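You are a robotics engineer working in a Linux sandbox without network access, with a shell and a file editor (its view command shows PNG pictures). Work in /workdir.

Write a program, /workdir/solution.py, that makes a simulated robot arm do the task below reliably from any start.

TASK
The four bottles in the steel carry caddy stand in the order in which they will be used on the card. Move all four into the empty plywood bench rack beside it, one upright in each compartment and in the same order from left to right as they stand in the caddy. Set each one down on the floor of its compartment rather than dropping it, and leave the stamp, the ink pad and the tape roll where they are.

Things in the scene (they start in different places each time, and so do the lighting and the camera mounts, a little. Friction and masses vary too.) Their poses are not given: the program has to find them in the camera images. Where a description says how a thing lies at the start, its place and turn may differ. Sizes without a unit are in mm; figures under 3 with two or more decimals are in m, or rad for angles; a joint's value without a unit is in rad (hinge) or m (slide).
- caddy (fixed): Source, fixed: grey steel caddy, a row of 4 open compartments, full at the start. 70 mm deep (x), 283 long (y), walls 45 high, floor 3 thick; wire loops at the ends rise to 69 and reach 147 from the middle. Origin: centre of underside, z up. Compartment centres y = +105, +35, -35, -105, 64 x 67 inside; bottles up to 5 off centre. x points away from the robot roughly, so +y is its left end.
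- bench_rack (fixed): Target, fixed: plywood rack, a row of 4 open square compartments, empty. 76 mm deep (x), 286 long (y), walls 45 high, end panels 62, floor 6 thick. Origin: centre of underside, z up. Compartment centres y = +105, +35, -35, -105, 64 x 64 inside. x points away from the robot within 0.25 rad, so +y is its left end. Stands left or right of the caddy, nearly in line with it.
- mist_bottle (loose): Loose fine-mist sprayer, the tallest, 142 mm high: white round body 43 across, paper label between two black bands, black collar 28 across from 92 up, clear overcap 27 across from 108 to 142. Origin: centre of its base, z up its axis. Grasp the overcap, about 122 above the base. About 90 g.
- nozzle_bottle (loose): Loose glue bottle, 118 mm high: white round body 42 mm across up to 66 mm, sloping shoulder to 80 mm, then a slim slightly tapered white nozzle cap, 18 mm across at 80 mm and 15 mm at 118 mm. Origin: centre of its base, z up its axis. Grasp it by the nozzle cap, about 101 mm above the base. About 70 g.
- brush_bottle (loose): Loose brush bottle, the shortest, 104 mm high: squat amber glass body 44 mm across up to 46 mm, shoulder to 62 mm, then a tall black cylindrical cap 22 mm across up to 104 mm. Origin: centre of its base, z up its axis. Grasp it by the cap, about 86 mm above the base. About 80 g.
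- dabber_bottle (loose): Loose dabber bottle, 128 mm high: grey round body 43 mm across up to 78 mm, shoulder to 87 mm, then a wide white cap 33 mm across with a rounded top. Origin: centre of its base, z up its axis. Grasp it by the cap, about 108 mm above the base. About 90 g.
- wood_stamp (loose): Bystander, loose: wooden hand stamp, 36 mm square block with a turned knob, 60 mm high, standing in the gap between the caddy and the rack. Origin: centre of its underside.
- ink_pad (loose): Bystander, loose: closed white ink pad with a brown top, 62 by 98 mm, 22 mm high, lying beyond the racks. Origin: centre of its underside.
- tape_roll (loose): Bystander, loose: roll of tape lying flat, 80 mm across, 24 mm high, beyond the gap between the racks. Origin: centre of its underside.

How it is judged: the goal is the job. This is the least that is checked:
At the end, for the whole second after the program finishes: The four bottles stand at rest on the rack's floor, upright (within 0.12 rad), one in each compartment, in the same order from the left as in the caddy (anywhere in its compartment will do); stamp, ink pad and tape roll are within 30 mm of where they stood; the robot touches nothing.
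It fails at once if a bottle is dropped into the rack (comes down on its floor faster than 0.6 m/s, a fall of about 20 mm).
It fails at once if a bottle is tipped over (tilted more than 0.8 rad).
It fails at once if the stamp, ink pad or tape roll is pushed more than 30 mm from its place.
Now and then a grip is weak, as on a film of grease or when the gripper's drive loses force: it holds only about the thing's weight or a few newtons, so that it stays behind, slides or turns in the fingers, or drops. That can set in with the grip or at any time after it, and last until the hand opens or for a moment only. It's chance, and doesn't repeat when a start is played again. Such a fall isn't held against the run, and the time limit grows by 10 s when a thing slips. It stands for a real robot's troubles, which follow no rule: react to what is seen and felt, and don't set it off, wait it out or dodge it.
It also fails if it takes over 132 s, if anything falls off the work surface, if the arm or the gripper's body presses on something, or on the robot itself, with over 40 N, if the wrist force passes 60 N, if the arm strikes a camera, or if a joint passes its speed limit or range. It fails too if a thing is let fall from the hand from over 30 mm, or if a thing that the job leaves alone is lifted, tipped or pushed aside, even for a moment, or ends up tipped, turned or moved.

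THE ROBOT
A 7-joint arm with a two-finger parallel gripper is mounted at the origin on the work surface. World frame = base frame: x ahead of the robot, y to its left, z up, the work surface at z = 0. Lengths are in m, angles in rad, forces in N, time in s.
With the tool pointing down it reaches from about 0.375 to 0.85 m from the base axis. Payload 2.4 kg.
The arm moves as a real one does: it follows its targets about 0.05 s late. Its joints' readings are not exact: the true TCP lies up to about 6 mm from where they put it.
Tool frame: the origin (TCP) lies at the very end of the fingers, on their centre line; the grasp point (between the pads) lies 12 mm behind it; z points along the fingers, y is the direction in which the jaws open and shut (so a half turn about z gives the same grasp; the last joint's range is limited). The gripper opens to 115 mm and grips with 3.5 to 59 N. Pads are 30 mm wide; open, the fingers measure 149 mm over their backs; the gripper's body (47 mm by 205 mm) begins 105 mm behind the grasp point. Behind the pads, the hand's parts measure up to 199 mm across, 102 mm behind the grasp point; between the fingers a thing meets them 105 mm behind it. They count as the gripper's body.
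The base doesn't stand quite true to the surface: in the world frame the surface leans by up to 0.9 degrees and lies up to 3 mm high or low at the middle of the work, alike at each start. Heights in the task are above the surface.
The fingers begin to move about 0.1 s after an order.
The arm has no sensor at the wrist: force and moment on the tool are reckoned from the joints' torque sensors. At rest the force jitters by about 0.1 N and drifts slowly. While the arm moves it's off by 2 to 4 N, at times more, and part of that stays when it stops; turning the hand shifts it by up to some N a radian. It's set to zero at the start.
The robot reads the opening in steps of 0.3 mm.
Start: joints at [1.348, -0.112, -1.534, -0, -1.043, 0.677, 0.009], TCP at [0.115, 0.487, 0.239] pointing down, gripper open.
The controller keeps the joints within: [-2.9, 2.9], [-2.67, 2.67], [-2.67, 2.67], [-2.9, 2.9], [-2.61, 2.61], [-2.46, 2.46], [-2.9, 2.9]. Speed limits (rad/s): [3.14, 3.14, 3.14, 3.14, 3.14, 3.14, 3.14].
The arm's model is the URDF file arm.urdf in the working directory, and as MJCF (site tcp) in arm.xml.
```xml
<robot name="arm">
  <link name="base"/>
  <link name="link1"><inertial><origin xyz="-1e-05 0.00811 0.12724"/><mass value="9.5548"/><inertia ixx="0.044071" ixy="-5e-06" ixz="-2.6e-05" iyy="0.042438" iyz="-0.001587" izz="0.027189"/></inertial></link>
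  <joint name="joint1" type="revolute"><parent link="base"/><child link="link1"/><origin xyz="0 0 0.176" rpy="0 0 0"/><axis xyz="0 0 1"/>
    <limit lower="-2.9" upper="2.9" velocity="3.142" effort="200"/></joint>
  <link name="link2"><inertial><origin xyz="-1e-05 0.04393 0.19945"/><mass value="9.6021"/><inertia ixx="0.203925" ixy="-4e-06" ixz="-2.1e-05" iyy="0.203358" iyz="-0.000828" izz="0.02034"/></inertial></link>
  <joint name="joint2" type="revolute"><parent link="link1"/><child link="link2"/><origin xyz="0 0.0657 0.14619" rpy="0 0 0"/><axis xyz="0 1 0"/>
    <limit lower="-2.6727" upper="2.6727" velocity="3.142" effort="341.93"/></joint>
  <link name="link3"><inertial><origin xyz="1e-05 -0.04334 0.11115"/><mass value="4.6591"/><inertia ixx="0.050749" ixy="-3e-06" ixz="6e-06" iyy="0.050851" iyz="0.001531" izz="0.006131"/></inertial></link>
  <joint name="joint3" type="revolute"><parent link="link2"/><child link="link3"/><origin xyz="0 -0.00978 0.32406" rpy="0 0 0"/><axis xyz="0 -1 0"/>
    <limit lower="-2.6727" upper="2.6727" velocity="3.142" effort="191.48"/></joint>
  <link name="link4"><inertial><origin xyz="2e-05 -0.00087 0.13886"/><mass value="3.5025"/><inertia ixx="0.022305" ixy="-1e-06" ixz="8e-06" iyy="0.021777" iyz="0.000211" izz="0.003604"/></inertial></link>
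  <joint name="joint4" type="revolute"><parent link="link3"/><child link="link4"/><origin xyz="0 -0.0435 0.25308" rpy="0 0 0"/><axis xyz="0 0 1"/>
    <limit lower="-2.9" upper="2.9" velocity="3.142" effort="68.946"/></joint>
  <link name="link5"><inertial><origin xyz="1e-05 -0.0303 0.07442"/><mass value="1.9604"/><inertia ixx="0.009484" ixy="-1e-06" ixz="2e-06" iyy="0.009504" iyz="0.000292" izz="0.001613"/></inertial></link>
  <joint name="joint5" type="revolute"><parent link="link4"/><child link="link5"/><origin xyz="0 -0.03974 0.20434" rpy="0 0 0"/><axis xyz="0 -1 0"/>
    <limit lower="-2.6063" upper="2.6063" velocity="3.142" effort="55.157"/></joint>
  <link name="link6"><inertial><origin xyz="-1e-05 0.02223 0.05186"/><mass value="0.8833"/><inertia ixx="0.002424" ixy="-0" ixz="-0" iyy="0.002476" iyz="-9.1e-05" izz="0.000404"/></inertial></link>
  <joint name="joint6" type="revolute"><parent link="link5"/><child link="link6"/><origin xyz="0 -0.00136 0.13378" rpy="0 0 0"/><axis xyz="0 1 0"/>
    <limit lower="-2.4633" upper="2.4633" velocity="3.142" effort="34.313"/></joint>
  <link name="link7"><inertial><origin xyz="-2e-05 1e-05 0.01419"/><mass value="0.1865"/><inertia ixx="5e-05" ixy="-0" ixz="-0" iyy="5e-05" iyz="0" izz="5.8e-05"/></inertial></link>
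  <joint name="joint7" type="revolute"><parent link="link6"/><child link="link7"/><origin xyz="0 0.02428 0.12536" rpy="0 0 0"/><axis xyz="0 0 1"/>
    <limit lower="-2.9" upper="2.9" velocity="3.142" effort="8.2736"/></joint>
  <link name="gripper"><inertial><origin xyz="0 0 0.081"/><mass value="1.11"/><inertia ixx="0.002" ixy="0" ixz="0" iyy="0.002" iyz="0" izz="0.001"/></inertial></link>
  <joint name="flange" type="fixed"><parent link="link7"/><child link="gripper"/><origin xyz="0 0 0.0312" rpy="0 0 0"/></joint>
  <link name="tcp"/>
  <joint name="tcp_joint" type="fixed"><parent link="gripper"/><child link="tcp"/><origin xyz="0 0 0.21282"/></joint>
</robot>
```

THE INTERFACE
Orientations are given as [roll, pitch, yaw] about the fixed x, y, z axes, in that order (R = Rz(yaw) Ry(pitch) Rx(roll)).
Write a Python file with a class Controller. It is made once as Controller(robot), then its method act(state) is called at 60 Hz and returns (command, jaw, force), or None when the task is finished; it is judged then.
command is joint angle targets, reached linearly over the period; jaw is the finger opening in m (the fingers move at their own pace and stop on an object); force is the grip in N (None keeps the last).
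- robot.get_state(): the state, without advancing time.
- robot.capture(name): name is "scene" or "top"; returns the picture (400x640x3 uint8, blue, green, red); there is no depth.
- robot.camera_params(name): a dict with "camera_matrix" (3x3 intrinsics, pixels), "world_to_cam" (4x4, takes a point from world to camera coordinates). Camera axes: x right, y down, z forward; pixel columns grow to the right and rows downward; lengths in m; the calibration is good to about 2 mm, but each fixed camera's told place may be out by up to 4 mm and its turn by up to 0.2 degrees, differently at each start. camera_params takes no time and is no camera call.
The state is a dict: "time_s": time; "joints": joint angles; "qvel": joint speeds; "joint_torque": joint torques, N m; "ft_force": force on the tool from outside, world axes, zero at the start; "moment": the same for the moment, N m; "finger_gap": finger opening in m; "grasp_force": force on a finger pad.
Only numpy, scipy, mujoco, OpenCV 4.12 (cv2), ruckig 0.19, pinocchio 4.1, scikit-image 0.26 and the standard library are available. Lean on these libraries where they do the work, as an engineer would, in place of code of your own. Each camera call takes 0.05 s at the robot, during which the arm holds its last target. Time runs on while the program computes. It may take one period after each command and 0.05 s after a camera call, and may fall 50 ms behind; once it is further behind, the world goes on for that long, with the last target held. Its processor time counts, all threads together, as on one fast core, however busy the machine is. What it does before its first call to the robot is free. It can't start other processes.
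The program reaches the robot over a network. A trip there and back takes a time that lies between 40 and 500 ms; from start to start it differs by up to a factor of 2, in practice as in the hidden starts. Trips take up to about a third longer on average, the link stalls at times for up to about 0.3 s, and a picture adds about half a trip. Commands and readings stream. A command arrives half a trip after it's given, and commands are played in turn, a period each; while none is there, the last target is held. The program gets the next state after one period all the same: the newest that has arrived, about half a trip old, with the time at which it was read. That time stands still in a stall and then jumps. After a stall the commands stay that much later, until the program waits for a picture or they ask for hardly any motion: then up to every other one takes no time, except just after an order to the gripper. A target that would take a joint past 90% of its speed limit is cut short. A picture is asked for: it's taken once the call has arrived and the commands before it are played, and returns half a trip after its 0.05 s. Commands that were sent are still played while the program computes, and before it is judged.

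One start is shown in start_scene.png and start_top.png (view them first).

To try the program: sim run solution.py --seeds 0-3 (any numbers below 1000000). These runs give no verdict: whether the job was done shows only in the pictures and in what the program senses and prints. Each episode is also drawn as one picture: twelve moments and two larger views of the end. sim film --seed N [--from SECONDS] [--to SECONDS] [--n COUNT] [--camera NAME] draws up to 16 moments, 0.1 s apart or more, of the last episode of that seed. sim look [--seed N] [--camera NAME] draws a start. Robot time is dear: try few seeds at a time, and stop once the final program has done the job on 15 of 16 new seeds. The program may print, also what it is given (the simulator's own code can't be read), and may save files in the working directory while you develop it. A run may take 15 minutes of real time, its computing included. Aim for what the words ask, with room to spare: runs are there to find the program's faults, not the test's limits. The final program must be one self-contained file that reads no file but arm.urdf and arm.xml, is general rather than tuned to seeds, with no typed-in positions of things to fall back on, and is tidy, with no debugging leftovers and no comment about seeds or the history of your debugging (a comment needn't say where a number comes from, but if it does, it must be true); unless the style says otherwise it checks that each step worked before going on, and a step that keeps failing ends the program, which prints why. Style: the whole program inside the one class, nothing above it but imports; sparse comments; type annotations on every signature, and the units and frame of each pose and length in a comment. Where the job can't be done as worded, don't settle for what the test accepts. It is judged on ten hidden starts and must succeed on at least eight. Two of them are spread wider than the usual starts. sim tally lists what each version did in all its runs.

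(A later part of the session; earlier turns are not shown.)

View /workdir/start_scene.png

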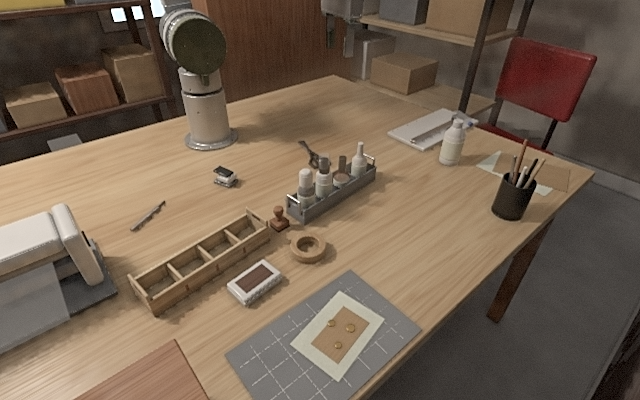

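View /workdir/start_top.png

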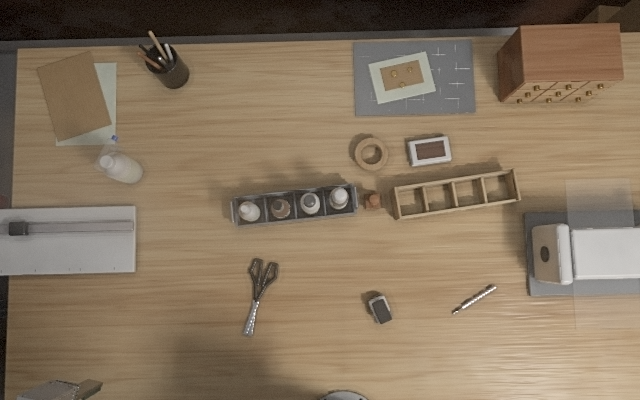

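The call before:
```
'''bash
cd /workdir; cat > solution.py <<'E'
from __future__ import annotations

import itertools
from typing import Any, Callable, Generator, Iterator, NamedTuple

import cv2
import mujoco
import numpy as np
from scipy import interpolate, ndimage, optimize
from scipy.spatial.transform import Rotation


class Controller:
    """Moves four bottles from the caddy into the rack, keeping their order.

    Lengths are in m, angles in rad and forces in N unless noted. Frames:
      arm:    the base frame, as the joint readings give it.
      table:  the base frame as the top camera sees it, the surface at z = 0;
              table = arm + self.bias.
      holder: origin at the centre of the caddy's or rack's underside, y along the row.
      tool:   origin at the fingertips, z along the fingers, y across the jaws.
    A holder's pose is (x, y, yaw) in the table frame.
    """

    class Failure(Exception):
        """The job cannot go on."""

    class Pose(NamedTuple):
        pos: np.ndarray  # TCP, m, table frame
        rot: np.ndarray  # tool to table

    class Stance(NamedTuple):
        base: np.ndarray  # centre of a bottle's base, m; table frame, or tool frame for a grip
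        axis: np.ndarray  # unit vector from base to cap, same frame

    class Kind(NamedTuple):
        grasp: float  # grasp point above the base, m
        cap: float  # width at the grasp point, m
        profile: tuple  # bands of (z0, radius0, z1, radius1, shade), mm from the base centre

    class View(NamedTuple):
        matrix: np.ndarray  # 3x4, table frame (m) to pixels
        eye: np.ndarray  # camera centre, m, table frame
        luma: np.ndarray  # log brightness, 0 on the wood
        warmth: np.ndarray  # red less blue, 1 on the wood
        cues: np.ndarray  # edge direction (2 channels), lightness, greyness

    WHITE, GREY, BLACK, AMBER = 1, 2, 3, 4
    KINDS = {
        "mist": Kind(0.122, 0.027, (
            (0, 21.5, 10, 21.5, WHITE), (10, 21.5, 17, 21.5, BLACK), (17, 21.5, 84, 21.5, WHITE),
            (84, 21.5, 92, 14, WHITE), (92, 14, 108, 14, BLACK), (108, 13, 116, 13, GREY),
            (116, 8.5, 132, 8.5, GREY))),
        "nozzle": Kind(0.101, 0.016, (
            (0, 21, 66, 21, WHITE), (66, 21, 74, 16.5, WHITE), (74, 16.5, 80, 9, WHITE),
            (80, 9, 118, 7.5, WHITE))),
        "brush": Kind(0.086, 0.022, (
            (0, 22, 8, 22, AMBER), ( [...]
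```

```text
[  0.0 s] from the left: nozzle, dabber, brush, mist
0 1.76 [0. 0. 0.] [0.002 0.    0.001]
     mist   ([1.0, 1.5], 0.94) ([1.0, 1.0], 1.13) ([-1.5, 5.0], 0.74)
     nozzle ([-3.5, 3.5], 1.15) ([-3.5, 3.5], 1.37) ([2.0, -3.0], 0.9)
     brush  ([0.5, 3.0], 0.66) ([0.5, 3.0], 0.63) ([0.0, 4.0], 0.71)
     dabber ([-1.0, 6.0], 1.03) ([-1.5, 6.0], 1.15) ([-3.0, 9.0], 0.91)
[  0.0 s] from the left: nozzle, dabber, mist, brush
1 1.79 [0. 0. 0.] [0.005 0.002 0.025]
     mist   ([2.5, -3.0], 1.01) ([3.0, -3.5], 1.04) ([2.5, -3.0], 0.96)
     nozzle ([-2.5, -3.5], 1.14) ([-3.0, -4.0], 1.34) ([2.0, -7.0], 0.86)
     brush  ([1.0, -1.5], 0.64) ([1.5, -1.5], 0.6) ([0.5, -2.0], 0.69)
     dabber ([1.5, -2.5], 1.1) ([1.5, -2.5], 1.22) ([0.5, -2.5], 0.92)
[  0.0 s] from the left: dabber, brush, mist, nozzle
2 1.73 [ 0.  0. -0.] [0.001 0.    0.   ]
     mist   ([-4.0, -0.5], 1.0) ([-4.5, -0.5], 1.07) ([-4.5, 0.0], 0.91)
     nozzle ([1.5, 2.5], 1.07) ([1.5, 1.5], 1.29) ([0.5, 4.0], 0.77)
     brush  ([3.5, 4.0], 0.62) ([3.5, 4.5], 0.59) ([2.0, 0.0], 0.74)
     dabber ([-0.5, 6.0], 0.94) ([-0.5, 6.0], 1.07) ([-4.0, 10.5], 0.76)
[  0.0 s] from the left: nozzle, brush, mist, dabber
3 1.72 [-0.003 -0.071 -0.007] [ 0.001 -0.002 -0.003]
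     mist   ([0.0, -1.0], 1.07) ([-0.5, -1.5], 1.07) ([-1.0, -0.5], 1.08)
     nozzle ([1.5, -1.0], 1.13) ([1.5, -1.0], 1.3) ([1.0, -0.5], 0.89)
     brush  ([-1.5, 1.5], 0.84) ([-1.5, 1.5], 0.77) ([-2.0, 1.0], 0.95)
     dabber ([2.0, -3.0], 1.05) ([2.0, -4.0], 1.17) ([-2.5, -1.5], 0.97)
[  0.0 s] from the left: mist, brush, dabber, nozzle
4 1.62 [ 0. -0.  0.] [ 0.001 -0.     0.004]
     mist   ([1.5, -1.0], 0.95) ([1.5, -1.0], 1.03) ([3.0, -0.5], 0.87)
     nozzle ([-1.0, -4.0], 1.13) ([-1.0, -3.0], 1.28) ([-1.0, -4.0], 0.92)
     brush  ([-1.5, -1.0], 0.62) ([-1.5, -1.0], 0.55) ([0.0, -2.0], 0.75)
     dabber ([-3.5, -1.5], 1.06) ([-4.0, -1.5], 1.11) ([-3.5, -1.5], 0.99)
[  0.0 s] from the left: nozzle, brush, mist, dabber
5 1.65 [0. 0. 0.] [ 0.002  0.001 -0.002]
     mist   ([-5.0, 3.0], 1.03) ([-5.5, 2.5], 1.13) ([-5.0, 3.0], 0.87)
     nozzle ([-3.5, 3.5], 1.02) ([-3.0, 4.0], 1.19) ([1.0, -4.5], 0.86)
     brush  ([1.0, -2.0], 0.58) ([1.0, -3.5], 0.48) ([2.5, -2.5], 0.77)
     dabber ([-2.0, 0.0], 1.04) ([-1.5, -1.0], 1.25) ([-6.0, 4.5], 0.77)
[  0.0 s] from the left: brush, nozzle, dabber, mist
6 1.78 [ 0.  0. -0.] [ 0.003 -0.002 -0.001]
     mist   ([1.5, 2.5], 1.02) ([1.5, 2.5], 1.09) ([1.5, 3.0], 0.92)
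     nozzle ([-1.0, 0.0], 1.05) ([-1.0, 0.0], 1.3) ([4.5, -7.0], 0.79)
     brush  ([-3.5, -1.5], 0.71) ([-4.5, -1.5], 0.6) ([-3.5, -1.0], 0.89)
     dabber ([-1.5, 3.5], 1.03) ([-1.5, 3.5], 1.2) ([-5.5, 9.0], 0.83)
[  0.0 s] from the left: mist, dabber, nozzle, brush
7 1.72 [ 0. -0. -0.] [ 0.    -0.001  0.002]
     mist   ([-3.0, -0.5], 1.14) ([-3.0, -0.5], 1.18) ([-3.0, -0.5], 1.08)
     nozzle ([-1.0, -0.5], 1.13) ([-1.0, -0.5], 1.23) ([-3.0, 0.5], 1.0)
     brush  ([-3.0, 1.5], 0.74) ([-3.0, 1.5], 0.67) ([-2.0, 1.0], 0.84)
     dabber ([-0.5, -1.5], 1.14) ([-1.0, -1.5], 1.22) ([-3.5, 0.5], 1.03)
[  0.0 s] from the left: nozzle, dabber, mist, brush
8 1.75 [-0. -0.  0.] [ 0.002 -0.002  0.01 ]
     mist   ([-2.0, 1.5], 0.87) ([-1.5, 0.5], 0.87) ([-2.0, 2.0], 0.91)
     nozzle ([-3.0, 0.5], 1.07) ([-3.0, -1.0], 1.26) ([-4.5, 2.0], 0.88)
     brush  ([-3.0, -2.0], 0.75) ([-3.0, -1.5], 0.73) ([-2.0, -2.0], 0.79)
     dabber ([-3.0, 0.0], 0.98) ([-3.0, -1.5], 1.13) ([-5.5, 1.0], 0.82)
[  0.0 s] from the left: brush, mist, nozzle, dabber
9 1.69 [-0.  0. -0.] [ 0.003  0.001 -0.   ]
     mist   ([1.0, 5.5], 0.91) ([1.0, 5.5], 0.95) ([0.0, 5.5], 0.87)
     nozzle ([-5.0, 0.5], 1.13) ([-5.5, 0.5], 1.3) ([-7.5, 4.0], 0.91)
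     brush  ([1.0, 7.5], 0.51) ([4.0, 7.5], 0.51) ([4.5, -2.0], 0.62)
     dabber ([-0.5, 0.5], 1.01) ([-0.5, -1.0], 1.17) ([-3.0, 4.5], 0.83)
[  0.0 s] from the left: mist, dabber, brush, nozzle
10 1.7 [0. 0. 0.] [ 0.003 -0.003 -0.084]
     mist   ([1.5, -1.5], 0.99) ([1.5, -2.0], 1.1) ([2.5, -0.5], 0.85)
     nozzle ([-1.0, -1.5], 1.13) ([-1.0, -1.5], 1.3) ([0.0, -1.5], 0.88)
     brush  ([1.5, -2.0], 0.61) ([1.5, -2.0], 0.51) ([2.5, -2.5], 0.75)
     dabber ([-2.5, -1.5], 1.11) ([-3.0, -2.0], 1.26) ([-2.5, -1.0], 0.92)
[  0.0 s] from the left: dabber, mist, brush, nozzle
11 1.61 [ 0.  0. -0.] [0.003 0.    0.001]
     mist   ([-1.5, -3.5], 1.01) ([-1.5, -4.0], 1.09) ([-2.0, -3.5], 0.9)
     nozzle ([0.0, -2.5], 1.01) ([1.0, -2.5], 1.14) ([-0.5, -2.5], 0.86)
     brush  ([-5.0, -1.0], 0.69) ([-5.0, -1.0], 0.62) ([-4.5, -1.5], 0.8)
     dabber ([-3.5, 0.0], 1.05) ([-3.5, -1.5], 1.21) ([-6.5, 3.0], 0.91)
[  0.0 s] from the left: mist, dabber, nozzle, brush
12 1.66 [ 0. -0. -0.] [ 0.     0.002 -0.009]
     mist   ([2.0, 4.0], 0.95) ([2.0, 4.0], 1.02) ([2.5, 0.5], 0.86)
     nozzle ([-2.0, 2.5], 1.17) ([-2.0, 2.5], 1.22) ([-3.0, 2.5], 1.09)
     brush  ([-2.5, -4.0], 0.62) ([-3.0, -4.0], 0.63) ([-2.0, -3.5], 0.62)
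     dabber ([3.0, 1.0], 1.07) ([2.5, 1.0], 1.18) ([-0.5, 6.0], 0.94)
[  0.0 s] from the left: brush, mist, dabber, nozzle
13 1.77 [-0.  0.  0.] [-0.009 -0.001  0.003]
     mist   ([3.5, -1.0], 0.94) ([3.0, -1.0], 0.96) ([3.5, -1.0], 0.92)
     nozzle ([1.0, 4.0], 1.12) ([1.0, 3.0], 1.29) ([0.5, 4.0], 0.86)
     brush  ([2.0, 4.5], 0.46) ([2.0, 1.0], 0.26) ([5.5, 1.0], 0.83)
     dabber ([-3.0, 1.5], 1.02) ([-3.0, 1.5], 1.14) ([-3.5, 1.5], 0.84)
[  0.0 s] from the left: brush, nozzle, mist, dabber
14 1.79 [ 0.  0. -0.] [ 0.001  0.001 -0.001]
     mist   ([-5.0, -1.0], 1.04) ([-4.5, -1.0], 1.06) ([-4.5, -1.5], 1.02)
     nozzle ([-4.5, -6.0], 1.23) ([-4.5, -6.0], 1.29) ([-5.5, -6.0], 1.14)
     brush  ([1.0, -3.0], 0.7) ([1.0, -3.0], 0.7) ([0.0, -2.0], 0.73)
     dabber ([1.0, -0.5], 1.1) ([1.0, -1.0], 1.13) ([-1.5, 0.5], 1.07)
[  0.0 s] from the left: nozzle, brush, mist, dabber
15 1.76 [0. 0. 0.] [ 0.001 -0.003 -0.004]
     mist   ([1.0, -2.0], 0.95) ([1.0, -2.0], 0.87) ([1.0, -2.0], 1.07)
     nozzle ([1.0, 0.5], 1.05) ([1.0, 0.0], 1.11) ([0.5, 1.5], 0.98)
     brush  ([1.0, -1.0], 0.53) ([1.0, -1.0], 0.38) ([1.0, -1.0], 0.75)
     dabber ([-3.0, -0.5], 1.01) ([-3.0, -1.0], 0.94) ([-5.0, -0.5], 1.14)
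[  0.0 s] from the left: nozzle, dabber, mist, brush
nozzle lift [-0.326  0.    88.718] [-0.  0. -1.] [ 0.994  0.105 -0.001] 0.15 held-t [  49.884 -374.048   82.177]
nozzle hover [-6.21  -0.    88.527] [ 0.058 -0.    -0.998] [ 0.994  0.105 -0.001] 0.27 held-t [ 0.433  5.545 82.802]
dabber lift [-1.368 -0.    94.78 ] [-0.  0. -1.] [ 0.994  0.105 -0.001] 0.18 held-t [  55.516 -372.287   83.277]
dabber hover [-3.368 -0.    92.78 ] [-0. -0. -1.] [ 1.99   0.195 -0.   ] 0.28 held-t [ 2.041  2.378 85.583]
mist lift [ -0.565   0.    107.778] [-0.  0. -1.] [ 1.99   0.195 -0.   ] 0.17 held-t [  59.691 -373.503   84.272]
mist hover [ -8.562  -0.    106.54 ] [ 0.058 -0.    -0.998] [ 2.986  0.284 -0.   ] 0.15 held-t [ 1.956  8.574 85.7  ]
brush lift [-3.604 -0.    72.57 ] [ 0.028  0.    -1.   ] [1.992 0.179 0.   ] 0.27 held-t [  61.269 -369.744   83.353]
brush hover [-5.603 -0.    72.513] [ 0.028  0.    -1.   ] [3.984 0.358 0.001] 0.15 held-t [ 3.278  5.622 83.627]
1.3318133354187012
     mist   ([0.5, 6.0], 0.93) ([0.0, 5.5], 0.92) ([0.5, 7.0], 0.98)
     nozzle ([0.0, 5.0], 1.09) ([-1.0, 3.5], 1.18) ([5.0, 0.0], 1.08)
     brush  ([3.5, 7.0], 0.55) ([2.5, 8.0], 0.46) ([4.5, 4.5], 0.69)
     dabber ([0.0, 5.0], 0.94) ([-1.0, 4.5], 0.99) ([-2.0, 9.5], 0.89)
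[  0.0 s] from the left: nozzle, dabber, brush, mist
mist lift [ -2.733   0.    109.789] [-0.  0. -1.] [ 1.985 -0.241 -0.001] 0.15 held-t [ 64.284 382.394  82.248]
mist hover [  1.267  -0.    109.789] [-0.  0. -1.] [ 0.989 -0.159 -0.001] 0.27 held-t [ 0.128 -1.307 82.603]
brush lift [-1.606 -0.    75.771] [ 0.028 -0.    -1.   ] [ 2.974 -0.4   -0.001] 0.13 held-t [ 70.95  385.867  80.288]
brush hover [ 3.863 -0.    75.866] [ 0. -0. -1.] [ 1.978 -0.319  0.001] 0.24 held-t [ 0.661 -4.101 79.71 ]
dabber lift [-1.279 -0.    91.794] [-0. -0. -1.] [ 2.97  -0.439  0.   ] 0.14 held-t [ 68.642 385.643  86.279]
dabber hover [ 3.641 -0.    91.789] [-0.028  0.    -1.   ] [ 1.974 -0.359 -0.   ] 0.16 held-t [ 1.354 -3.59  86.487]
nozzle lift [-1.35  0.   87.62] [ 0.  0. -1.] [ 3.959 -0.599 -0.001] 0.25 held-t [ 69.124 382.712  83.463]
nozzle hover [ 2.453  0.    88.619] [-0.028 -0.    -1.   ] [ 2.962 -0.518 -0.004] 0.15 held-t [ 3.119 -2.63  84.004]
1.309499979019165
     mist   ([0.5, -3.0], 0.95) ([-0.5, -5.0], 1.03) ([-0.5, -2.0], 0.91)
     nozzle ([3.5, -5.0], 1.06) ([3.0, -5.5], 1.28) ([7.0, -5.0], 0.86)
     brush  ([10.0, -10.0], 0.63) ([11.0, -11.0], 0.55) ([8.5, -8.5], 0.79)
     dabber ([1.0, -6.5], 1.0) ([1.5, -7.5], 1.22) ([-5.0, -2.0], 0.89)
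```

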